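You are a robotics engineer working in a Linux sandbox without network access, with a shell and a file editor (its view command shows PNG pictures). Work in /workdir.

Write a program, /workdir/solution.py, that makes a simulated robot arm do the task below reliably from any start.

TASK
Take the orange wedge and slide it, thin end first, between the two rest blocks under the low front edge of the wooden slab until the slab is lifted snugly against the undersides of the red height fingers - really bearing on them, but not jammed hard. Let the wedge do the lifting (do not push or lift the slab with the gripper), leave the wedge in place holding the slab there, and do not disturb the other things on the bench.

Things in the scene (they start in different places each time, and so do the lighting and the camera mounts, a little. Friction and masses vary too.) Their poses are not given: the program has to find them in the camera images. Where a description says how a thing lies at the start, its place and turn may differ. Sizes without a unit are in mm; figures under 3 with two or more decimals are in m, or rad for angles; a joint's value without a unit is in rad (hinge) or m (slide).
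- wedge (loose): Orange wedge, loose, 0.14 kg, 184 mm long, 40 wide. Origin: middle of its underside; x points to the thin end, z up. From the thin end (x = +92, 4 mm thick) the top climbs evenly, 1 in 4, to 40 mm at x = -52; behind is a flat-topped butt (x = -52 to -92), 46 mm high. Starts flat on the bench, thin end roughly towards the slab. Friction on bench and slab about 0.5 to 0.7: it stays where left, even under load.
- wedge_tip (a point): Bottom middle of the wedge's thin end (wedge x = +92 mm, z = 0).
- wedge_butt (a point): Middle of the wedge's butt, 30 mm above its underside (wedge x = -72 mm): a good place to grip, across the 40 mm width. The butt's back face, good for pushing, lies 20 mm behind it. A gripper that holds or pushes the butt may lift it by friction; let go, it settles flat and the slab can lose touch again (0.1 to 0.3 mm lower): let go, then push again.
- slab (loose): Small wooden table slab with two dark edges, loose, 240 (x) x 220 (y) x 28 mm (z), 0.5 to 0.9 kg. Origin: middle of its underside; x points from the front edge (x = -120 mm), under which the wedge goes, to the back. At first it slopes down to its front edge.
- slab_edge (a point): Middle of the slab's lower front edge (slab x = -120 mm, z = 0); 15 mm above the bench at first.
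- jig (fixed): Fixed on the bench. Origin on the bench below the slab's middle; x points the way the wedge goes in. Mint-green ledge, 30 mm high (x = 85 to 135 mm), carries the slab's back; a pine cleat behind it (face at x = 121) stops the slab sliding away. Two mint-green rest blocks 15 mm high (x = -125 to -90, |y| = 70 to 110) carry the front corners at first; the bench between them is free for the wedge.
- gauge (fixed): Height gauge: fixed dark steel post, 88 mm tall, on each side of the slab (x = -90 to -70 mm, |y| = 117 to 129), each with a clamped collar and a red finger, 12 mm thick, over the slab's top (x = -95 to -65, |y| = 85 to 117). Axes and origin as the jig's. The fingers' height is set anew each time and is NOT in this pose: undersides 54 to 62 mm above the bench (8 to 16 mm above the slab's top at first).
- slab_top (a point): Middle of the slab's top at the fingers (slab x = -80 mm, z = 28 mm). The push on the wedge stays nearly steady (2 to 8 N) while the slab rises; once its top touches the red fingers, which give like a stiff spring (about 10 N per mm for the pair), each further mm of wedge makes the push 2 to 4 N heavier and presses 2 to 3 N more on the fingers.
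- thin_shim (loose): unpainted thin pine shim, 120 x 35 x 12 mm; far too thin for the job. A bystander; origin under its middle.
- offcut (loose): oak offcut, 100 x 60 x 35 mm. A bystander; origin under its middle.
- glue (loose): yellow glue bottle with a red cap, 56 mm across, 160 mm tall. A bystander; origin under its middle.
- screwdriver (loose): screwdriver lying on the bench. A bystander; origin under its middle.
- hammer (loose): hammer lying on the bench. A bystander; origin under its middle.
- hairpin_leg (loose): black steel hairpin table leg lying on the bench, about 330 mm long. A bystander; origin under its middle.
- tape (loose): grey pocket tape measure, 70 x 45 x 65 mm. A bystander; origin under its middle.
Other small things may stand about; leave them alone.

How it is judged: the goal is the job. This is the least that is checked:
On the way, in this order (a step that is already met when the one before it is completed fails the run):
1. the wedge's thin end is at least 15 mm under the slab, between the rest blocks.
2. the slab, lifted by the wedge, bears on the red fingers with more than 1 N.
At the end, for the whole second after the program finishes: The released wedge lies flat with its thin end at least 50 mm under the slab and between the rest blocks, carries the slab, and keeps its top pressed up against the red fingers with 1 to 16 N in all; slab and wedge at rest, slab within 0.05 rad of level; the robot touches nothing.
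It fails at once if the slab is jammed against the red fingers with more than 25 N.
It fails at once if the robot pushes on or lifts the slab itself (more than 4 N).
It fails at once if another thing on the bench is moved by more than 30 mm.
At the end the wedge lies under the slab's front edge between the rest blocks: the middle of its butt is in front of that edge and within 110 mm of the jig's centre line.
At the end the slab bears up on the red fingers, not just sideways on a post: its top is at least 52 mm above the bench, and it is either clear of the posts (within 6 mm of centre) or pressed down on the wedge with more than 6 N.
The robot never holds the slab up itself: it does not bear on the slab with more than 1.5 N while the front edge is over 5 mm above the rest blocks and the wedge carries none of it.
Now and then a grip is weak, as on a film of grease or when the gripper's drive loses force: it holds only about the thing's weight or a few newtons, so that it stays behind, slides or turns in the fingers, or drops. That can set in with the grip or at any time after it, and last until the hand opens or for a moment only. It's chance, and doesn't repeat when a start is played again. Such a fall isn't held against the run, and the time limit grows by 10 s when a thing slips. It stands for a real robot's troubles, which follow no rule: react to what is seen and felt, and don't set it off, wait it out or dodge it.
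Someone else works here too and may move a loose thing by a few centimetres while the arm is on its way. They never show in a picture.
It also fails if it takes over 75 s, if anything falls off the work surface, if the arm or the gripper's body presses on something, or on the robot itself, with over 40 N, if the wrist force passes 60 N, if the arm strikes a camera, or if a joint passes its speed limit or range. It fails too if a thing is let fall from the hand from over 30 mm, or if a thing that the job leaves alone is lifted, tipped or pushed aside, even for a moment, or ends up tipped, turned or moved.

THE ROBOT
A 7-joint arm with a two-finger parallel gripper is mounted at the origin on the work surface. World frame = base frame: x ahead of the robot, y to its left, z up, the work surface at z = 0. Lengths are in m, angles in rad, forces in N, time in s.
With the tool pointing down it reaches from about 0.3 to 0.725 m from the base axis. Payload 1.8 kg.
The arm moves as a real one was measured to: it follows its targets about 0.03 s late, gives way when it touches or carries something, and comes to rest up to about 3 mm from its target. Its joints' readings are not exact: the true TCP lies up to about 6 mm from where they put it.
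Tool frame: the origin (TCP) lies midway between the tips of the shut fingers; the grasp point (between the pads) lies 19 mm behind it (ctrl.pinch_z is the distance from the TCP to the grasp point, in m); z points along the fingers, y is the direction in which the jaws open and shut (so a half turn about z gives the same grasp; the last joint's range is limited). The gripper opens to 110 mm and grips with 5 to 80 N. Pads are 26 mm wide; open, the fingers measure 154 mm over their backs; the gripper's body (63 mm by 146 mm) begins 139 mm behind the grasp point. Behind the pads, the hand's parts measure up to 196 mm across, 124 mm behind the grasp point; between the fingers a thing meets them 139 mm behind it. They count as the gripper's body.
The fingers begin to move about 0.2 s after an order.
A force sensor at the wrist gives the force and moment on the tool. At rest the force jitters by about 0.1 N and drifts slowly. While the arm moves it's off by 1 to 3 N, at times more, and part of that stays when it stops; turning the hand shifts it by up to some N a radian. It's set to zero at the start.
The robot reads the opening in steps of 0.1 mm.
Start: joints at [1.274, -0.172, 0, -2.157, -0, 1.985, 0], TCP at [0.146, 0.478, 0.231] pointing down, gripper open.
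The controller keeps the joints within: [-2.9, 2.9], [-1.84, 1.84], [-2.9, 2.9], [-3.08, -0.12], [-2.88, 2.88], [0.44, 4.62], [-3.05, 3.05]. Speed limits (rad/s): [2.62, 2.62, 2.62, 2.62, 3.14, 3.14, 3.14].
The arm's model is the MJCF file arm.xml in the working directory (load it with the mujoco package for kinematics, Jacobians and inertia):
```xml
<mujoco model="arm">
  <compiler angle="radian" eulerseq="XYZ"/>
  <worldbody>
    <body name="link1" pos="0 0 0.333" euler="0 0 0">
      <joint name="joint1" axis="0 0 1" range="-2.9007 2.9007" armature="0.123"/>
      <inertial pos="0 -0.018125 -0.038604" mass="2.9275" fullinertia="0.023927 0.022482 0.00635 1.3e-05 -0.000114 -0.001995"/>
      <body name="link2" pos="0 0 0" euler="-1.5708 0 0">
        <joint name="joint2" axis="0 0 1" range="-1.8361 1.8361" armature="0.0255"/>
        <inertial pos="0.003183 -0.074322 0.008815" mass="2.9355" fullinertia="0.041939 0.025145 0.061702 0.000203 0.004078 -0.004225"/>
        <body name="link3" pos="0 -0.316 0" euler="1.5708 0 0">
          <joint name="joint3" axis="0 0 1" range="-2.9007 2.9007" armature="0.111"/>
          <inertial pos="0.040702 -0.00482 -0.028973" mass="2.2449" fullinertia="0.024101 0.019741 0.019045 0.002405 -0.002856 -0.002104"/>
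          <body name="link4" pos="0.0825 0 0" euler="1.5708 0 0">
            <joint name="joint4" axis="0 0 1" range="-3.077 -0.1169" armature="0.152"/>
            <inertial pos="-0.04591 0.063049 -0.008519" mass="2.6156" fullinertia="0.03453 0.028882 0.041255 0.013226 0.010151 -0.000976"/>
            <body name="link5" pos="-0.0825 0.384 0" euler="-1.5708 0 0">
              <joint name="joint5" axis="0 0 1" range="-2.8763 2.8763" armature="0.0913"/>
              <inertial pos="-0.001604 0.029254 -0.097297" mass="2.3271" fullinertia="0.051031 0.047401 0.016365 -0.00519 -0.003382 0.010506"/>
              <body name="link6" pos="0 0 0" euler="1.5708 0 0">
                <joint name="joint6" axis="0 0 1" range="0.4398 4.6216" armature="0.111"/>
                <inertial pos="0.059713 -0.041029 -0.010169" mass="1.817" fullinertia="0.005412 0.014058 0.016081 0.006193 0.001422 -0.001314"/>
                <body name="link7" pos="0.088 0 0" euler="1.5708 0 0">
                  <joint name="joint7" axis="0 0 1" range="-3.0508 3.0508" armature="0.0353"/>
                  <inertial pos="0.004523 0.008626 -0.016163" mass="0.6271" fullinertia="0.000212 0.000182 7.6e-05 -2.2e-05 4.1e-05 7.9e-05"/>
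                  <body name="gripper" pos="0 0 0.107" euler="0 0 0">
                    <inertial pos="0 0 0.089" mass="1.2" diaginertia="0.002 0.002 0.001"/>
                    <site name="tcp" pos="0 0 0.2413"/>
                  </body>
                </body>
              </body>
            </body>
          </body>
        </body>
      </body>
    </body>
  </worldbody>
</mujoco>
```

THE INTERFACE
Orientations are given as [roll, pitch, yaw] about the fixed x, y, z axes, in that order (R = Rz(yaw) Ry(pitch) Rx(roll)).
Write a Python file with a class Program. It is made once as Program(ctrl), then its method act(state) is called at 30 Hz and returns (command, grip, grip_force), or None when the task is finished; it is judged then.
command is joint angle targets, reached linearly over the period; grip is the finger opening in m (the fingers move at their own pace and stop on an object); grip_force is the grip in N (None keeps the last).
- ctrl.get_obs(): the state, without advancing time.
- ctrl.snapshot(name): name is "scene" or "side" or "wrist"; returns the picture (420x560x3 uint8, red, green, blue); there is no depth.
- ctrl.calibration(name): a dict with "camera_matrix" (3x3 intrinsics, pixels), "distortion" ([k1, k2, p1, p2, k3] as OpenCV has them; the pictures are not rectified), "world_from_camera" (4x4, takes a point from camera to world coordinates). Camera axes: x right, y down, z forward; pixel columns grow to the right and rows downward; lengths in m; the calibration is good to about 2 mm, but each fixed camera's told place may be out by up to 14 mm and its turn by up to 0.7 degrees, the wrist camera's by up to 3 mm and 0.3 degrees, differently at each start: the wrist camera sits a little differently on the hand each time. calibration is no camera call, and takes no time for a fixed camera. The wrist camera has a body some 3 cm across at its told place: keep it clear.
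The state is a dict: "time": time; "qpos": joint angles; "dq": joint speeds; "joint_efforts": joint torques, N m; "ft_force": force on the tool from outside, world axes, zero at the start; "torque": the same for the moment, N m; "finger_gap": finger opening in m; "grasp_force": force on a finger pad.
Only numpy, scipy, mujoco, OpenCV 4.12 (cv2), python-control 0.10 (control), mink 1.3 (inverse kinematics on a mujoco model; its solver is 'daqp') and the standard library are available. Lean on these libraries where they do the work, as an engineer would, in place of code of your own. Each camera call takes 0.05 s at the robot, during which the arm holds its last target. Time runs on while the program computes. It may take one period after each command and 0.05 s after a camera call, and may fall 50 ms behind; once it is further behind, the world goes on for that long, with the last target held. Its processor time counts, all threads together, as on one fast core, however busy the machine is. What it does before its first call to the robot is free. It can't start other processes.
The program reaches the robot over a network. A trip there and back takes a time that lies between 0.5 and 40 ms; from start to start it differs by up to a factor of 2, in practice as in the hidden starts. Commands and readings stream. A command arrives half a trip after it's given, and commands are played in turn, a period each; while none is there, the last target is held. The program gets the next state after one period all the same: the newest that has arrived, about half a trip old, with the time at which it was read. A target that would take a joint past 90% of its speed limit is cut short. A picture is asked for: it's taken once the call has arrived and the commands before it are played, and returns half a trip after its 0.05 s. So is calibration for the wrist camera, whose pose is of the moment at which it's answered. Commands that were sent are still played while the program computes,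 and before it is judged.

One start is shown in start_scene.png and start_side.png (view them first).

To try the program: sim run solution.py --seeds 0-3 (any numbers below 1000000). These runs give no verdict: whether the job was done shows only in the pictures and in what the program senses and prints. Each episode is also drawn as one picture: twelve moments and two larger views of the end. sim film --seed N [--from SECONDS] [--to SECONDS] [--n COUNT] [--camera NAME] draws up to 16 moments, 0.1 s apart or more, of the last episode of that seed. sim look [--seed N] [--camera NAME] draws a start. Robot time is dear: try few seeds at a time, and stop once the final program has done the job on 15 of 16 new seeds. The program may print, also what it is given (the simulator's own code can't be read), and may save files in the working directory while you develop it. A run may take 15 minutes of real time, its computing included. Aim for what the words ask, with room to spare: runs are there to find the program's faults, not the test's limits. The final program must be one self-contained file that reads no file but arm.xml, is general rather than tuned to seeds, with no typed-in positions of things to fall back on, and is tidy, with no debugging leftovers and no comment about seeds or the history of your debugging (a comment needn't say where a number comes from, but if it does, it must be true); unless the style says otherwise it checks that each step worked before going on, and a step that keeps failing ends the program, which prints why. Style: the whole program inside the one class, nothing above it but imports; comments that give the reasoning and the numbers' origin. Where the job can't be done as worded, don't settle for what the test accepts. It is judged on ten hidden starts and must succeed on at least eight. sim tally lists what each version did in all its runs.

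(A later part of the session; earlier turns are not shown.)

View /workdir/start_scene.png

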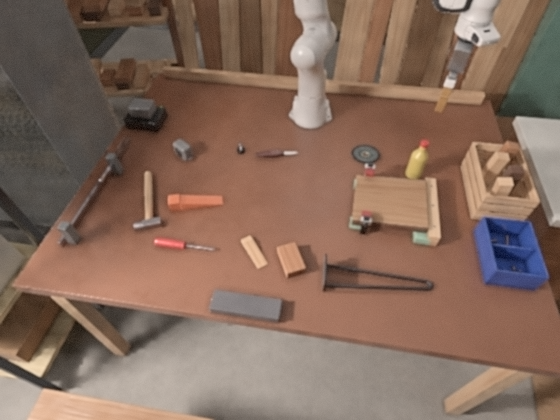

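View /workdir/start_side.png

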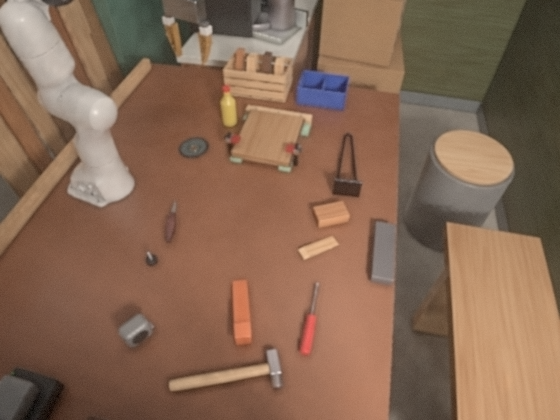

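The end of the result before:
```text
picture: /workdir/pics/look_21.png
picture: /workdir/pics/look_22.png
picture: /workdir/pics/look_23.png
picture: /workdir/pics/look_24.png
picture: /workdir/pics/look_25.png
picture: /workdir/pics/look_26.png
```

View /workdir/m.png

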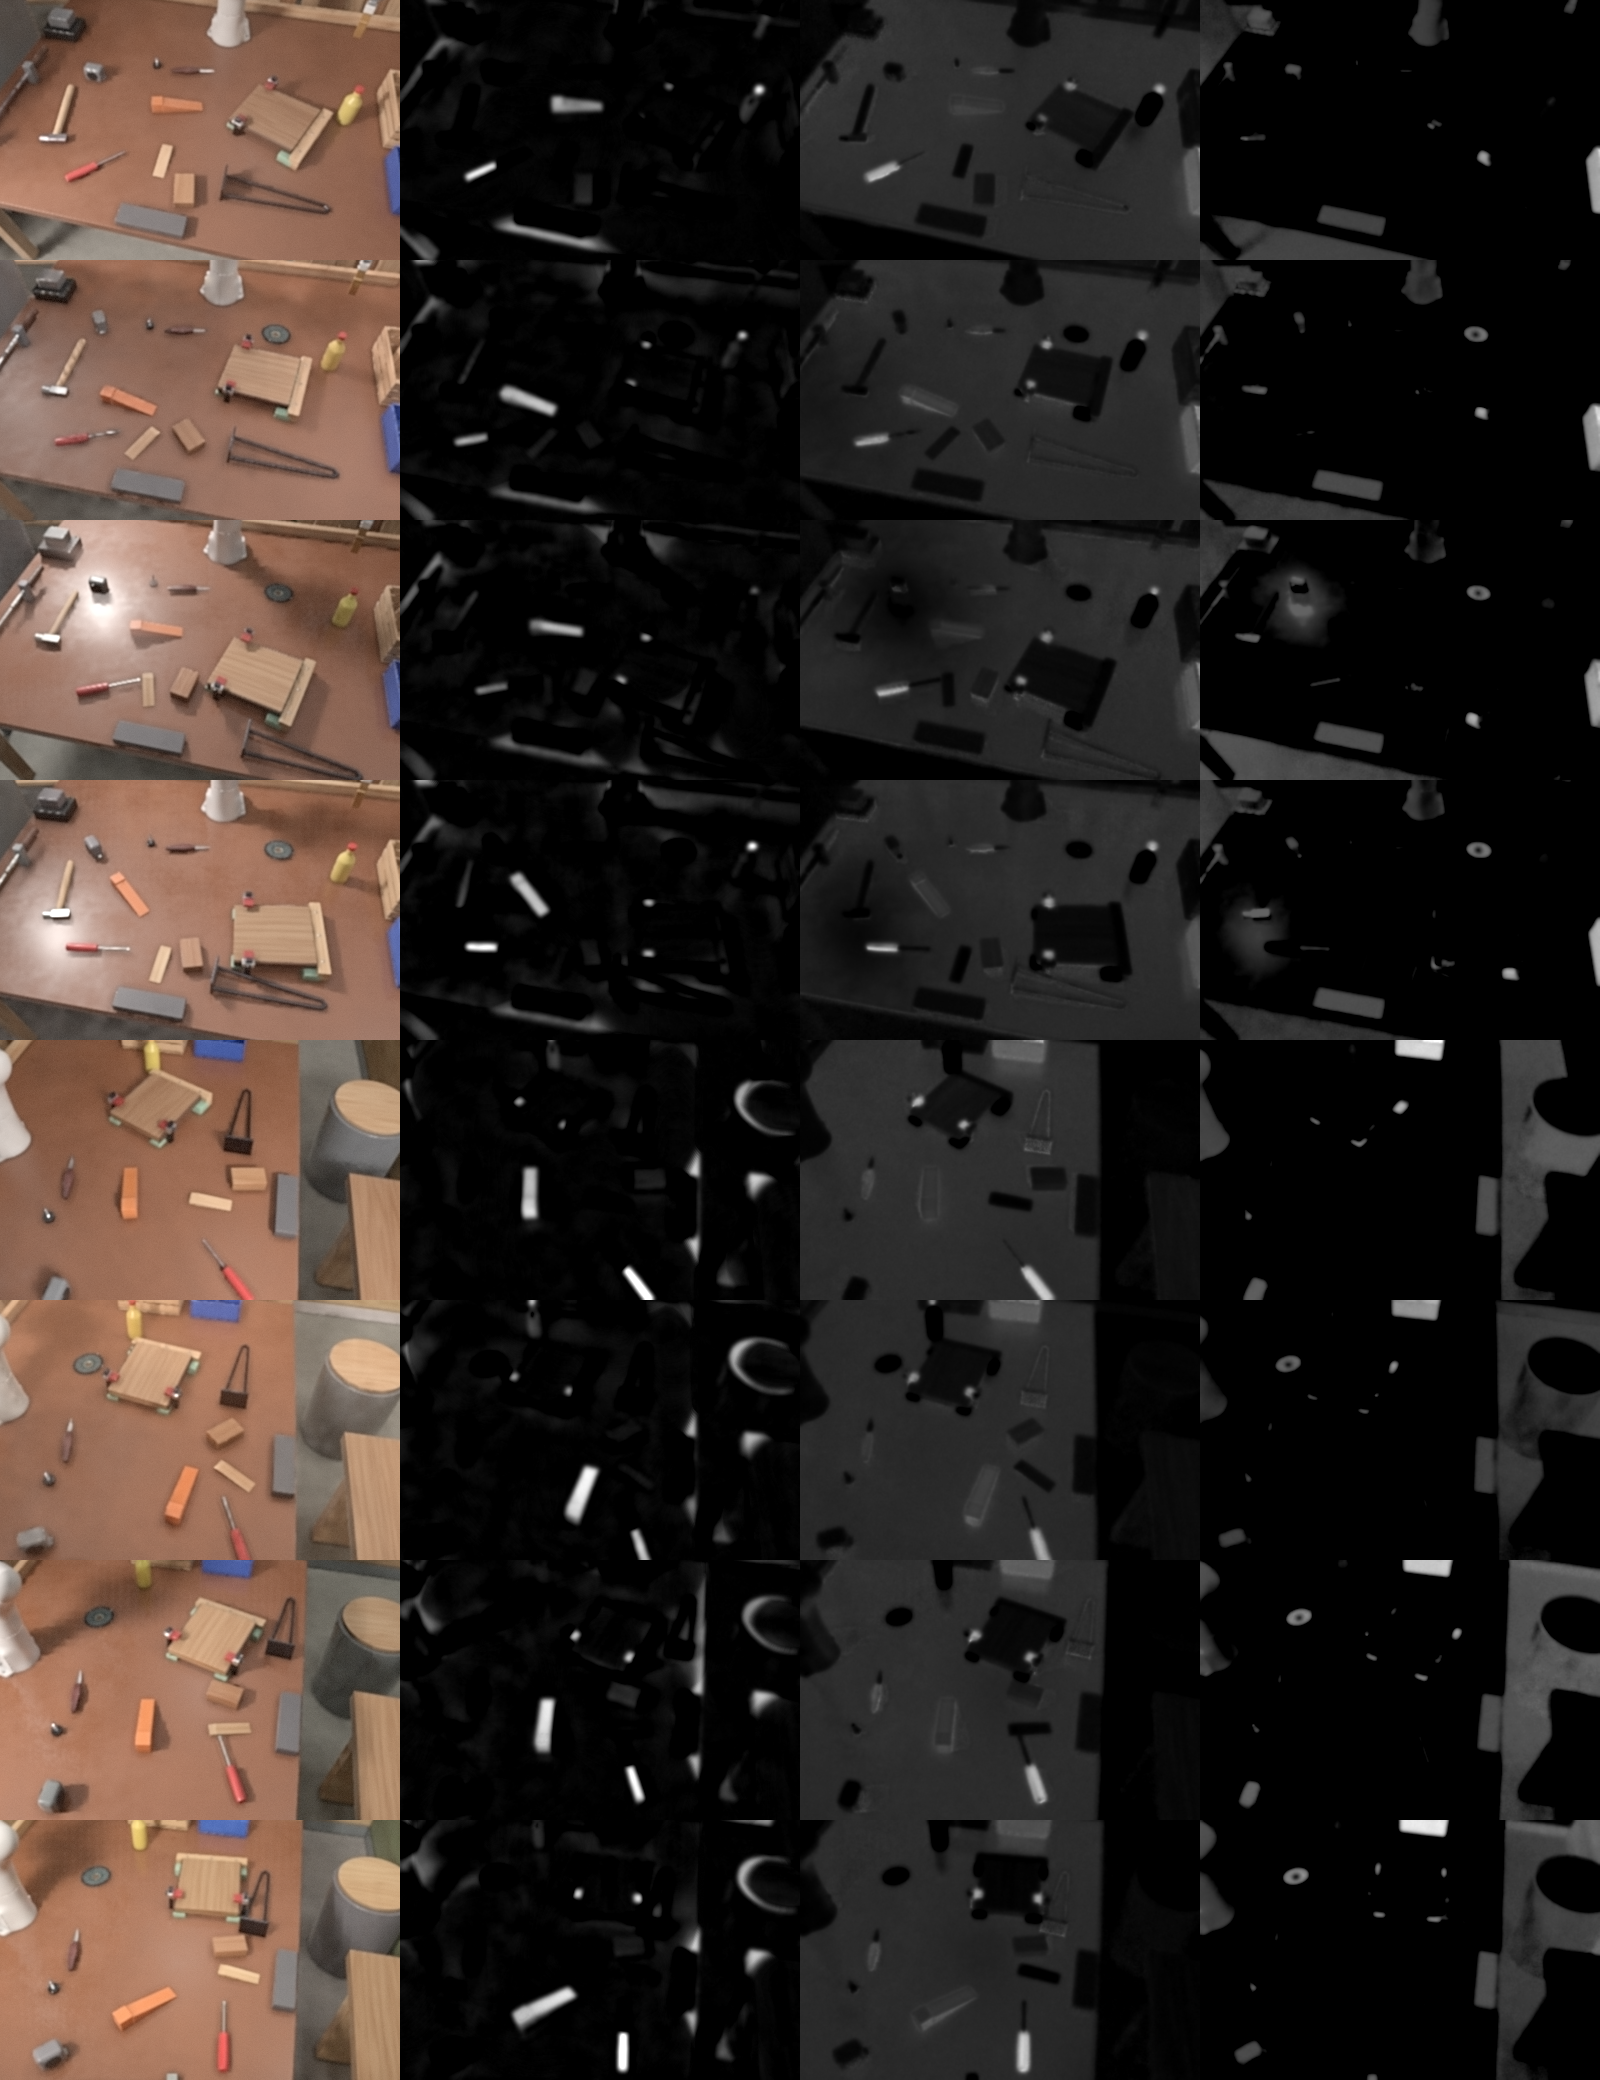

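```bash
cd /workdir; cat > solution.py <<'E'
import itertools

import cv2
import mink
import mujoco
import numpy as np
from scipy.optimize import least_squares
from scipy.spatial.transform import Rotation


class Program:
    """Drives the orange wedge under the slab until the slab bears on the red fingers.

    Find jig and wedge with the fixed cameras, measure both with the wrist camera,
    carry the wedge to the jig's centre line, start it under the slab, let go, and
    push it home by feel. Plane poses are (x, y, yaw); units are m, rad, N and s.
    The steps are generators that yield one joint target per control period.
    """

    class Failed(Exception):
        """A step kept failing; the text says why."""

    DT = 1 / 30

    # Sizes from the task description, in the wedge's and the jig's frames.
    TIP_X, STEP_X, BACK_X, HALF_WIDTH = 0.092, -0.052, -0.092, 0.020
    EDGE_X = -0.120                   # the slab's front edge
    FINGER_X, FINGER_SPAN = -0.080, 0.202     # the red fingers' centres
    FINGER_Z = 0.070                  # their tops, 66 to 74 mm
    PAD_HALF = 0.013

    GRIP_X = -0.040
    WORK_Z = 0.013
    HOVER_Z = 0.080
    TRAVEL_Z = 0.230
    LIFT = 0.040
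    OPEN_GAP = 0.064
    PUSH_GAP = 0.018
    GRIP_FORCE = 40.0
    START_DEPTH = 0.055
    SNUG_RISE = 10.0

    def __init__(self, ctrl):
        self.ctrl = ctrl
        cv2.setNumThreads(1)
        self.model = mujoco.MjModel.from_xml_path("arm.xml")
        self.model.jnt_range[:] += [0.08, -0.08]
        self.target = mink.Configuration(self.model)
        self.measured = mink.Configuration(self.model)
        self.tool_task = mink.FrameTask("tcp", "site", 10.0, 3.0)
        self.posture_task = mink.PostureTask(self.model, [0, 0, 0.03, 0, 0, 0, 0.01])
        self.posture_task.set_target(np.zeros(7))
        self.limits = [mink.ConfigurationLimit(self.model)]
        self.gap = 0.110
        self.state = self.goal = self.jig = None
        self.trim = np.zeros(4)
        self.steps = self.run()

    def act(self, state):
        self.state = state
        try:
            return next(self.steps), self.gap, self.GRIP_FORCE
        except StopIteration:
            return None

    # ------------------------------------------------------------ plane poses

    @staticmethod
    def wrap(angle):
        return (angle + np.pi) % (2 * np.pi) - np.pi

    @staticmethod
    def turn(yaw):
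        c, s = np.cos(yaw), np.sin(yaw)
        return np.array([[c, -s], [s, c]])

    def offset(self, frame, x=0.0, y=0.0, yaw=0.0):
        """The world pose of (x, y, yaw) given in a frame."""
        return np.r_[frame[:2] + self.turn(frame[2]) @ [x, y], self.wrap(frame[2] + yaw)]

    def relative(self, frame, pose):
        """A world pose as seen from a frame."""
        return np.r_[(pose[:2] - frame[:2]) @ self.turn(frame[2]), self.wrap(pose[2] - frame[2])]

    def depth(self, wedge):
        """How far the wedge's thin end is under the slab."""
        return self.relative(self.jig, self.offset(wedge, self.TIP_X))[0] - self.EDGE_X

    # ----------------------------------------------------------------- vision

    def shoot(self, camera):
        picture = self.ctrl.snapshot(camera).astype(np.float32)
        return cv2.GaussianBlur(picture, (0, 0), 0.7), self.ctrl.calibration(camera)

    @staticmethod
    def sample(image, cal, points):
        """The image's values at a 2-D array of world points; NaN outside the picture."""
        pose, k = np.asarray(cal["world_from_camera"]), np.asarray(cal["camera_matrix"])
        k1, k2, p1, p2, k3 = cal["distortion"]
        p = (points - pose[:3, 3]) @ pose[:3, :3]
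        x, y = np.moveaxis(p[..., :2] / np.maximum(p[..., 2:], 1e-3), -1, 0)
        r2 = np.minimum(x * x + y * y, 2.0)       # the lens model folds back far off axis
        radial = 1 + r2 * (k1 + r2 * (k2 + r2 * k3))
        u = k[0, 0] * (x * radial + 2 * p1 * x * y + p2 * (r2 + 2 * x * x)) + k[0, 2]
        v = k[1, 1] * (y * radial + 2 * p2 * x * y + p1 * (r2 + 2 * y * y)) + k[1, 2]
        return cv2.remap(image, u.astype(np.float32), v.astype(np.float32), cv2.INTER_LINEAR,
                         borderMode=cv2.BORDER_CONSTANT, borderValue=np.nan)

    def plan_view(self, image, cal, centre, half, cell, z):
        """The image laid onto a square at height z, and each cell's world point."""
        ticks = np.arange(-half, half, cell)
        grid = np.dstack(np.broadcast_arrays(centre[0] + ticks, centre[1] + ticks[:, None], z))
        view = self.sample(image, cal, grid)
        return np.nan_to_num(view, nan=float(np.median(image[::4, ::4]))), grid

    @staticmethod
    def orangeness(picture):
        """High on the wedge. Glare adds white, which cancels; pure red is marked down."""
        r, g, b = cv2.split(picture)
        return 2 * r - g - b - 3 * np.maximum(r - 2 * g + b - 0.14 * (r + g + b), 0)

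    def jig_candidates(self, shot, centre, half, cell):
        """(score, pose) for each pair of red patches that could be the height fingers."""
        picture, cal = shot
        r, g, b = cv2.split(picture)
        total = r + g + b + 30
        red, grid = self.plan_view((r - 2 * g + b) / total, cal, centre, half, cell, self.FINGER_Z)
        bench = np.median(red)
        mask = (red > bench + 0.055) & (self.plan_view(r - g, cal, centre, half, cell,
                                                       self.FINGER_Z)[0] > 30)
        count, labels, stats, _ = cv2.connectedComponentsWithStats(mask.astype(np.uint8))
        spots = []
        for i in range(1, count):
            # A finger's top is 30 x 32 mm; seen askew it shrinks or shows its sides too.
            if 1.5e-4 < stats[i, cv2.CC_STAT_AREA] * cell ** 2 < 25e-4:
                weight = red[labels == i] - bench
                spots.append((np.average(grid[labels == i][:, :2], 0, weight), weight.max()))
        mint = (g - np.maximum(r, b)) / total
        found = []
        for (left, red_l), (right, red_r) in itertools.permutations(spots, 2):
            across = left - right
            misfit = abs(np.linalg.norm(across) - self.FINGER_SPAN)
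            if misfit > 0.025:
                continue
            yaw = np.arctan2(-across[0], across[1])
            pose = self.offset(np.r_[(left + right) / 2, yaw], -self.FINGER_X)
            # The mint ledge shows beside the slab's back corners: it tells front from back.
            ledge = max(np.percentile(self.plan_view(mint, cal, self.offset(pose, 0.105, y),
                                                     0.035, 0.004, 0.030)[0], 97)
                        for y in (-0.125, 0.125))
            found.append((min(red_l, red_r, 0.15) + 2 * np.clip(ledge, -0.03, 0.04) - 2 * misfit,
                          pose))
        return sorted(found, key=lambda c: -c[0])

    def match_wedge(self, shot, centre, half, yaws):
        """(score, pose) of the best orange bar of the wedge's size with duller flanks."""
        cell = 0.004
        view, grid = self.plan_view(self.orangeness(shot[0]), shot[1], centre, half, cell, 0.025)
        ticks = np.arange(-30, 31) * cell
        cells = np.dstack(np.meshgrid(ticks, ticks))
        best = (-np.inf, None)
        for yaw in yaws:
            x, y = np.moveaxis(cells @ self.turn(yaw), -1, 0)
            along = abs(x) < self.TIP_X
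            ends = (abs(y) < self.HALF_WIDTH) & ~along & (abs(x) < self.TIP_X + 0.025)
            bar, left, right = (
                cv2.filter2D(view, -1, (part / part.sum()).astype(np.float32))
                for part in (along & (abs(y) < self.HALF_WIDTH),
                             along & (abs(y - 0.036) < 0.010) | ends,
                             along & (abs(y + 0.036) < 0.010) | ends))
            _, score, _, (col, row) = cv2.minMaxLoc(bar - np.maximum(left, right))
            if score > best[0]:
                best = (score, np.r_[grid[row, col, :2], yaw])
        return best

    def fit_wedge(self, shot, pose):
        """Fits the outline of the wedge's top to the picture's edges; None if it won't fit."""
        orange = self.orangeness(shot[0])
        sides, ends = np.linspace(-0.086, 0.086, 30), np.linspace(-0.014, 0.014, 8)
        # Rows: a point of the outline and its outward normal.
        outline = np.array([(x, s * self.HALF_WIDTH, 0, s) for x in sides for s in (-1, 1)]
                           + [(s * self.TIP_X, y, s, 0) for y in ends for s in (-1, 1)])
        height = np.where(outline[:, 0] < self.STEP_X, 0.046,
                          0.004 + (self.TIP_X - outline[:, 0]) / 4)
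        is_end = outline[:, 2] != 0
        for reach in (0.016, 0.008, 0.004):
            rotation = self.turn(pose[2])
            points, normals = pose[:2] + outline[:, :2] @ rotation.T, outline[:, 2:] @ rotation.T
            steps = np.arange(-reach, reach, 0.0005)
            probes = points[:, None] + steps[:, None] * normals[:, None]
            z = np.broadcast_to(height[:, None], probes.shape[:2])
            profile = self.sample(orange, shot[1], np.dstack([probes, z]))
            fall = np.nan_to_num(profile[:, :-4] - profile[:, 4:])
            shift = steps[2:-2][fall.argmax(1)]
            in_jig = (points - self.jig[:2]) @ self.turn(self.jig[2])
            visible = (in_jig[:, 0] < self.EDGE_X - 0.008) | (abs(in_jig[:, 1]) > 0.130)
            good = visible & (fall.max(1) > 15)
            if (good & ~is_end).sum() < 12 or (good & is_end).sum() < 4:
                return None
            (x, y, nx, ny), shift = outline[good].T, shift[good]
            jacobian = np.c_[nx, ny, x * ny - y * nx]
            fit = least_squares(lambda d: jacobian @ d - shift, np.zeros(3), lambda d: jacobian,
                                loss="soft_l1", f_scale=0.001)
            pose = self.offset(pose, *fit.x)
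        return pose if (abs(fit.fun) < 0.002).sum() > 0.5 * visible.sum() else None

    def see_wedge(self, guess):
        """The wedge's pose from a wrist picture, or None if it is not near the guess."""
        shot = self.shoot("wrist")
        pose = self.fit_wedge(shot, guess)
        if pose is None:
            _, pose = self.match_wedge(shot, guess, 0.22, guess[2] + np.radians(range(-45, 46, 5)))
            pose = self.fit_wedge(shot, pose)
        return pose

    def search_wedge(self, shots):
        """The wedge's rough pose from the fixed cameras, anywhere in the arm's reach."""
        # The thin end points roughly the way the jig does, which settles the half turn.
        yaws = self.jig[2] + np.radians(range(-90, 90, 10))
        score, pose = max((self.match_wedge(shot, (0, 0), 0.76, yaws) for shot in shots),
                          key=lambda match: match[0])
        if score < 25:
            raise self.Failed("the fixed cameras do not show the wedge")
        return pose

    # ----------------------------------------------------------------- motion

    def tool(self):
        """The measured TCP as (x, y, yaw, z)."""
        self.measured.update(np.asarray(self.state["qpos"]))
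        pose = self.measured.get_transform_frame_to_world("tcp", "site")
        (x, y, z), rotation = pose.translation(), pose.rotation().as_matrix()
        return np.array([x, y, np.arctan2(rotation[1, 0], rotation[0, 0]), z])

    def force(self):
        return np.array(self.state["ft_force"])

    def command(self, goal):
        """Joint targets for the tool pointing down at (x, y, yaw, z)."""
        self.goal = np.array(goal)
        x, y, yaw, z = self.goal + self.trim
        rotation = mink.SO3.from_matrix(Rotation.from_euler("xyz", [np.pi, 0, yaw]).as_matrix())
        self.tool_task.set_target(mink.SE3.from_rotation_and_translation(rotation,
                                                                         np.array([x, y, z])))
        for _ in range(2):
            velocity = mink.solve_ik(self.target, [self.tool_task, self.posture_task], 1.0,
                                     "daqp", 1e-6, limits=self.limits)
            self.target.integrate_inplace(velocity, 1.0)
        return self.target.q.copy()

    def wait(self, seconds):
        """Holds still; returns the mean force over the second half of the wait."""
        forces = []
        for _ in range(round(seconds / self.DT)):
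            yield self.target.q.copy()
            forces.append(self.force())
        return np.mean(forces[len(forces) // 2:], axis=0)

    def move(self, pose, z, speed=0.25, stop=None):
        """A smooth straight move at a mean speed; returns False if stop() cut it short."""
        start = self.goal.copy()
        way = np.r_[pose[:3], z] - start
        way[2] = self.wrap(way[2])
        length = np.linalg.norm(way[[0, 1, 3]])
        # The root keeps short moves below 1 m/s^2; turns average 0.8 rad/s at most.
        seconds = max(length / speed, np.sqrt(6 * length), abs(way[2]) / 0.8, 0.3)
        for u in np.linspace(0, 1, int(seconds / self.DT) + 2)[1:]:
            if stop and stop():
                return False
            yield self.command(start + way * u ** 3 * (10 - 15 * u + 6 * u * u))
        return True

    def settle(self):
        """In free air: trims out the few mm by which the arm rests off its target."""
        yield from self.wait(0.15)
        for _ in range(6):
            error = self.goal - self.tool()
            error[2] = self.wrap(error[2])
            self.trim = np.clip(self.trim + 0.17 * error, -0.005, 0.005)
            yield self.command(self.goal)
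        yield from self.wait(0.15)

    def lower(self, z, speed, limit):
        """Goes straight down to z; returns False if it met more than `limit` first."""
        rest = yield from self.wait(0.2)
        return (yield from self.move(self.goal, z, speed,
                                     lambda: self.force()[2] - rest[2] > limit))

    def set_gap(self, gap):
        """Moves the fingers and waits until they stand still."""
        self.gap = gap
        yield from self.wait(0.35)            # they start 0.2 s after the order
        for _ in range(20):
            before = self.state["finger_gap"]
            yield from self.wait(0.1)
            if abs(self.state["finger_gap"] - before) < 0.0003:
                break

    def holding(self):
        return abs(self.state["finger_gap"] - 2 * self.HALF_WIDTH) < 0.005

    def let_go(self):
        yield from self.set_gap(self.OPEN_GAP)
        yield from self.move(self.goal, self.HOVER_Z, 0.12)

    # ------------------------------------------------------------------ steps

    def find_jig(self, shots):
        """Looks down on the likeliest places until the wrist camera confirms one."""
        rough = [c for shot in shots for c in self.jig_candidates(shot, (0, 0), 0.76, 0.003)]
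        for _, guess in sorted(rough, key=lambda c: -c[0])[:3]:
            # From here the camera, 7 cm ahead of the TCP, is over the slab's front half.
            yield from self.move(self.offset(guess, -0.120), self.TRAVEL_Z)
            yield from self.wait(0.3)
            for _, pose in self.jig_candidates(self.shoot("wrist"), guess, 0.25, 0.0015):
                error = self.relative(guess, pose)
                if np.linalg.norm(error[:2]) < 0.06 and abs(error[2]) < 0.3:
                    return pose
        raise self.Failed("the red height fingers were not found")

    def hover_over(self, wedge):
        """Lines the open hand up over the wedge, following it if it has been moved."""
        for _ in range(5):
            grip = self.offset(wedge, self.GRIP_X)
            if self.goal[3] > self.HOVER_Z + 0.001:
                yield from self.move(grip, 0.130)
            yield from self.move(grip, self.HOVER_Z)
            yield from self.settle()
            seen = self.see_wedge(wedge)
            if seen is None:
                return None
            error, wedge = self.relative(wedge, seen), seen
            if np.linalg.norm(error[:2]) < 0.004 and abs(error[2]) < 0.03:
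                yield from self.move(self.offset(wedge, self.GRIP_X), self.HOVER_Z)
                return wedge
        return None

    def pick(self, wedge):
        """Grips the wedge. Returns the tool's pose in the wedge's frame, or None."""
        if not (yield from self.lower(self.WORK_Z, 0.05, 7.0)):
            print("the fingers met something on the way down")
            return None
        yield from self.wait(0.15)
        wedge = self.see_wedge(wedge)
        if wedge is None or np.any(abs(self.relative(wedge, self.tool()) - [self.GRIP_X, 0, 0])
                                   > [0.015, 0.007, 0.12]):
            print("the wedge is not between the fingers")
            return None
        yield from self.set_gap(0.0)
        wedge = self.see_wedge(wedge)
        if wedge is None or not self.holding():
            print("the grip missed the wedge")
            return None
        return self.relative(wedge, self.tool())

    def start_under_slab(self, hold):
        """Carries the gripped wedge to the jig and slides its thin end under the slab."""
        def wedge_at(depth):
            return self.offset(self.jig, self.EDGE_X + depth - self.TIP_X)

        def lost():
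            return not self.holding()

        ready = wedge_at(-0.015)
        carry_z = self.WORK_Z + self.LIFT
        if not ((yield from self.move(self.goal, carry_z, 0.08, lost))
                and (yield from self.move(self.offset(ready, *hold), carry_z, 0.12, lost))):
            print("the wedge slipped out of the fingers")
            return
        yield from self.settle()
        if (yield from self.lower(self.WORK_Z + 0.008, 0.05, 6.0)):
            yield from self.lower(self.WORK_Z - 0.008, 0.008, 3.0)
        rest = yield from self.wait(0.3)
        wedge = self.see_wedge(ready)
        if wedge is None or lost():
            print("the wedge did not arrive in the hand")
            return
        hold = self.relative(wedge, self.tool())
        yield from self.move(self.offset(wedge_at(self.START_DEPTH), *hold), self.goal[3], 0.035,
                             lambda: lost() or np.linalg.norm(self.force() - rest) > 16)

    def bring_wedge(self, wedge):
        """Repeats pick and carry until the released wedge lies straight under the slab."""
        for _ in range(5):
            if wedge is None:
                # Clear the fixed cameras' view and search afresh.
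                yield from self.move(self.goal, self.TRAVEL_Z)
                yield from self.wait(0.2)
                wedge = self.search_wedge([self.shoot("scene"), self.shoot("side")])
            wedge = yield from self.hover_over(wedge)
            if wedge is None:
                print("the wedge is not where it was expected")
                continue
            hold = yield from self.pick(wedge)
            if hold is not None:
                yield from self.start_under_slab(hold)
            yield from self.let_go()
            yield from self.wait(0.2)
            wedge = self.see_wedge(self.offset(self.tool(), -self.GRIP_X))
            if wedge is not None:
                _, aside, skew = self.relative(self.jig, wedge)
                if self.depth(wedge) > 0.020 and abs(aside) < 0.012 and abs(skew) < 0.07:
                    return wedge
        raise self.Failed("the wedge could not be started under the slab")

    def push_home(self, wedge):
        self.gap = self.PUSH_GAP
        behind = self.offset(wedge, self.BACK_X - self.PAD_HALF - 0.010)
        yield from self.move(behind, self.HOVER_Z)
        yield from self.settle()
        if not (yield from self.lower(self.WORK_Z, 0.05, 7.0)):
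            raise self.Failed("no room behind the wedge")
        yield from self.settle()
        rest = yield from self.wait(0.4)
        axis = np.array([np.cos(wedge[2]), np.sin(wedge[2]), 0, 0])
        nose = self.PAD_HALF - self.BACK_X
        depth = lambda: self.depth(self.offset(self.tool(), nose))
        push = lambda: -(self.force() - rest)[:2] @ axis[:2]
        hist = []
        while depth() < 0.135:
            hist.append((depth(), push()))
            h = np.array(hist)
            old = h[(h[:, 0] < h[-1, 0] - 0.004) & (h[:, 0] > h[-1, 0] - 0.014) & (h[:, 0] > 0.058), 1]
            base = np.median(old) if len(old) > 10 else 8
            rise = h[-5:, 1].mean() - base
            if rise > self.SNUG_RISE:
                break
            yield self.command(self.goal + axis * self.DT * (0.008 if rise < 3 else 0.002))
        f = yield from self.wait(0.6)
        print("stop", depth(), base, push())
        for _ in range(2):
            yield from self.move(self.goal - axis * 0.014, self.goal[3], 0.02)
            rest = yield from self.wait(0.5)
            for i in range(300):
                yield self.command(self.goal + axis * self.DT * 0.004)
                if push() > base + self.SNUG_RISE:
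                    break
            yield from self.wait(0.5)
            print("again", depth(), push())
        yield from self.move(self.goal - axis * 0.020, self.goal[3], 0.03)

    def run(self):
        self.target.update(np.asarray(self.state["qpos"]))
        self.goal = self.tool()
        try:
            shots = [self.shoot("scene"), self.shoot("side")]
            self.gap = self.OPEN_GAP
            self.jig = yield from self.find_jig(shots)
            wedge = yield from self.bring_wedge(self.search_wedge(shots))
            yield from self.push_home(wedge)
        except self.Failed as reason:
            print("Stopped:", reason)
        yield from self.move(self.goal, 0.130, 0.12)
        yield from self.wait(0.3)
E
cat > dev.py <<'E'
import pickle, numpy as np, os
_ns={}; exec(open('/workdir/solution.py').read(),_ns)
class Program(_ns['Program']):
    def __init__(s,c):
        super().__init__(c); s.log=[]; s.shots=[]
    def shoot(s,n):
        r=super().shoot(n); s.shots.append((n,r[0].astype(np.float16),r[1],s.state['time'],len(s.log))); return r
    def see_wedge(s,g):
        p=super().see_wedge(g)
        print(f"t={s.state['time']:.1f} see", None if p is None else (np.round(s.relative(g,p)*[1e3,1e3,57.3],1), 'tool',np.round(s.relative(p,s.tool())*[1e3,1e3,57.3],1),'jig',np.round(s.relative(s.jig,p)*[1e3,1e3,57.3],1)))
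        s.shots[-1]+=(g,p); return p
    def act(s,st):
        r=super().act(st)
        if r is None:
            for n in('wrist','side'): s.shoot(n)
            name=f"data/run_{s.jig[0]*1e3:.0f}_{s.jig[1]*1e3:.0f}.pkl" if s.jig is not None else 'data/nojig.pkl'
            print(name,s.jig); pickle.dump((s.log,s.shots,s.jig),open(name,'wb'))
        else: s.log.append((dict(st),s.goal.copy(),s.tool(),s.gap,s.trim.copy()))
        return r
E
cat > t1.py <<'E'
import pickle,glob,numpy as np,cv2,time
from solution import Program
np.set_printoptions(precision=3,suppress=True)
P=Program(None)
pre=lambda im,cal:(cv2.GaussianBlur(im.astype(np.float32),(0,0),0.7),cal)
for f in sorted(glob.glob('data/ex_*')):
    log,sh=pickle.load(open(f,'rb')); S=[pre(s[1],s[2]) for s in sh]; print(f)
    for i in (0,1):
        t=time.time();c=P.jig_candidates(S[i],(0,0),0.76,0.003);print(' jig',i,[(round(a,3),b) for a,b in c[:4]],time.time()-t)
    P.jig=c[0][1]
    print(' wrist',P.jig_candidates(S[3],P.jig,0.25,0.0015))
    for i in (0,1):
        t=time.time();m=P.match_wedge(S[i],(0,0),0.76,P.jig[2]+np.radians(range(-90,90,10)));print(' w',m,time.time()-t)
    for i in (5,6):
        P.shoot=lambda n:S[i]; t=time.time();print(' see',P.see_wedge(m[1]),time.time()-t)
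for i in list(range(1,4))+list(range(5,27)):
    s=pre(cv2.imread(f'pics/look_{i}.png')[...,::-1],sh[0 if i<21 else 1][2])
    c=P.jig_candidates(s,(0,0),0.76,0.003)
    print(i,[(round(float(a),3),b) for a,b in c[:3]],P.match_wedge(s,(0,0),0.76,np.radians(range(0,180,10))))
E
python t1.py
```

```text
data/ex_1799224222_43.pkl
 jig 0 [(np.float64(0.182), array([0.451, 0.281, 1.319])), (np.float64(0.055), array([ 0.412,  0.126, -1.823]))] 0.40586256980895996
 jig 1 [] 0.0723271369934082
Traceback (most recent call last):
  File "/workdir/t1.py", line 10, in <module>
    P.jig=c[0][1]
          ~^^^
IndexError: list index out of range
```

```bash
cd /workdir; sed -i 's/^    P.jig=c\[0\]\[1\]/    P.jig=P.jig_candidates(S[0],(0,0),0.76,0.003)[0][1]/' t1.py; python t1.py; python -c "
import pickle,glob,cv2,numpy as np
o=[]
for f in sorted(glob.glob('data/ex_*')):
    log,sh=pickle.load(open(f,'rb')); im=sh[1][1][90:220,200:380]
    r,g,b=cv2.split(cv2.GaussianBlur(im.astype(np.float32),(0,0),.7)); red=(r-2*g+b)/(r+g+b+30)
    o.append(np.hstack([im[...,::-1],np.dstack([np.clip(red*1000,0,255),(r-g>30)*100,(red>0.11)*255]).astype(np.uint8)]))
cv2.imwrite('m.png',cv2.resize(np.vstack(o),None,fx=3,fy=3,interpolation=0))"
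```

View /workdir/m.png

```text
data/ex_1799224222_43.pkl
 jig 0 [(np.float64(0.182), array([0.451, 0.281, 1.319])), (np.float64(0.055), array([ 0.412,  0.126, -1.823]))] 0.14190340042114258
 jig 1 [] 0.06775522232055664
 wrist [(np.float64(0.20792752167439482), array([0.462, 0.266, 1.313])), (np.float64(0.08007698914265654), array([ 0.421,  0.111, -1.829]))]
 w (60.409271240234375, array([ 0.536, -0.304,  1.668])) 2.379075527191162
 w (104.53736877441406, array([0.756, 0.716, 1.493])) 2.534266948699951
 see None 0.43611907958984375
 see None 0.44721126556396484
data/ex_1799224222_980.pkl
 jig 0 [(np.float64(0.176), array([0.65 , 0.288, 1.704])), (np.float64(0.042), array([ 0.671,  0.13 , -1.438]))] 0.5822787284851074
 jig 1 [(np.float64(0.151), array([0.64 , 0.269, 1.705])), (np.float64(0.082), array([ 0.661,  0.11 , -1.437]))] 0.0659492015838623
 wrist [(np.float64(0.06583764059271285), array([0.644, 0.287, 1.701])), (np.float64(0.06583764059271285), array([ 0.664,  0.128, -1.441]))]
 w (75.4301986694336, array([ 0.528, -0.176,  0.831])) 2.5122625827789307
 w (83.18496704101562, array([0.756, 0.756, 1.18 ])) 2.584103584289551
 see None 0.5569133758544922
 see None 0.4856853485107422
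data/ex_1799224223_210.pkl
 jig 0 [(np.float64(0.146), array([0.65 , 0.172, 1.616])), (np.float64(0.027), array([ 0.657,  0.012, -1.526])), (np.float64(-0.005), array([ 0.633, -0.206,  1.993])), (np.float64(-0.005), array([ 0.699, -0.352, -1.148]))] 0.13193130493164062
 jig 1 [(np.float64(0.167), array([0.65 , 0.158, 1.626])), (np.float64(0.071), array([ 0.659, -0.001, -1.516]))] 0.07460713386535645
 wrist [(np.float64(0.22043161543743506), array([0.665, 0.169, 1.619])), (np.float64(0.1083523154510726), array([ 0.673,  0.009, -1.523]))]
 w (51.10456085205078, array([ 0.512, -0.34 ,  1.616])) 2.4593231678009033
 w (85.63605499267578, array([0.756, 0.756, 2.139])) 2.347043991088867
 see None 0.4115939140319824
 see None 0.41062116622924805
1 [(0.194, array([0.61 , 0.297, 1.67 ])), (0.06, array([ 0.626,  0.138, -1.471]))] (75.4375, array([ 0.476, -0.168,  0.873]))
2 [(0.193, array([0.45 , 0.268, 1.286])), (0.065, array([ 0.405,  0.114, -1.855]))] (58.45826721191406, array([ 0.516, -0.336,  1.745]))
3 [(0.194, array([0.533, 0.231, 1.561])), (0.072, array([ 0.532,  0.071, -1.58 ])), (-0.029, array([ 0.422, -0.18 , -1.736]))] (48.74281311035156, array([ 0.496, -0.096,  1.222]))
5 [(0.174, array([0.563, 0.333, 1.592])), (0.056, array([ 0.567,  0.173, -1.549]))] (58.87225341796875, array([ 0.56 , -0.164,  1.396]))
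6 [(0.175, array([0.512, 0.349, 1.58 ])), (0.039, array([ 0.513,  0.189, -1.561]))] (72.77073669433594, array([ 0.556, -0.06 ,  1.396]))
7 [(0.116, array([0.459, 0.235, 1.118])), (0.002, array([ 0.389,  0.092, -2.023]))] (60.32377624511719, array([0.752, 0.716, 1.396]))
8 [(0.169, array([0.48 , 0.22 , 1.418])), (0.05, array([ 0.456,  0.062, -1.724]))] (53.861488342285156, array([ 0.54 , -0.348,  1.92 ]))
9 [(0.149, array([0.58 , 0.206, 1.561])), (0.041, array([ 0.578,  0.046, -1.581])), (-0.009, array([ 0.701, -0.149,  0.98 ]))] (51.926856994628906, array([ 0.516, -0.132,  1.047]))
10 [(0.194, array([0.459, 0.182, 1.404])), (0.074, array([ 0.432,  0.024, -1.738]))] (60.81367111206055, array([0.756, 0.756, 0.   ]))
11 [(0.145, array([0.505, 0.207, 1.328])), (0.029, array([ 0.467,  0.052, -1.814]))] (55.570960998535156, array([ 0.452, -0.068,  1.745]))
12 [(0.204, array([0.474, 0.155, 1.246])), (0.079, array([ 0.423,  0.004, -1.896]))] (66.71119689941406, array([0.756, 0.756, 0.   ]))
13 [(0.212, array([0.622, 0.181, 1.263])), (0.083, array([ 0.574,  0.029, -1.878]))] (55.18358612060547, array([ 0.488, -0.184,  1.571]))
14 [(0.216, array([0.618, 0.234, 1.66 ])), (0.088, array([ 0.632,  0.074, -1.482]))] (59.63786315917969, array([ 0.544, -0.26 ,  0.698]))
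15 [(0.147, array([0.471, 0.213, 1.59 ])), (0.058, array([ 0.474,  0.053, -1.552]))] (56.224693298339844, array([ 0.404, -0.296,  1.396]))
16 [(0.217, array([0.523, 0.325, 1.727])), (0.085, array([ 0.548,  0.167, -1.415]))] (76.78649139404297, array([ 0.496, -0.28 ,  1.571]))
17 [(0.186, array([0.589, 0.201, 1.331])), (0.055, array([ 0.551,  0.045, -1.81 ]))] (81.11671447753906, array([ 0.556, -0.128,  1.92 ]))
18 [(0.215, array([0.605, 0.198, 1.477])), (0.087, array([ 0.59 ,  0.039, -1.664]))] (86.97258758544922, array([0.756, 0.756, 1.571]))
19 [(0.149, array([0.596, 0.311, 1.342])), (0.029, array([ 0.56 ,  0.155, -1.799]))] (60.85886001586914, array([0.756, 0.716, 1.571]))
20 [(0.167, array([0.459, 0.185, 1.243])), (0.04, array([ 0.407,  0.034, -1.899]))] (58.16827392578125, array([ 0.528, -0.216,  1.396]))
21 [] (80.7916488647461, array([0.756, 0.68 , 1.222]))
22 [(0.182, array([0.442, 0.165, 1.403])), (0.086, array([ 0.415,  0.007, -1.739])), (-0.038, array([0.625, 0.138, 1.455]))] (86.32437133789062, array([ 0.628, -0.248,  1.396]))
23 [(0.197, array([0.648, 0.19 , 1.239])), (0.085, array([ 0.596,  0.039, -1.902]))] (80.12214660644531, array([ 0.504, -0.18 ,  1.745]))
24 [(0.157, array([0.628, 0.243, 1.642])), (0.088, array([ 0.64 ,  0.083, -1.499]))] (111.37188720703125, array([0.756, 0.756, 1.571]))
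25 [(0.16, array([0.524, 0.279, 1.684])), (0.083, array([ 0.542,  0.12 , -1.458]))] (90.19190979003906, array([ 0.468, -0.312,  1.745]))
26 [(0.201, array([0.577, 0.303, 1.359])), (0.087, array([ 0.543,  0.147, -1.783])), (-0.017, array([ 0.599, -0.013, -2.376]))] (86.4867172241211, array([0.756, 0.696, 0.873]))
```

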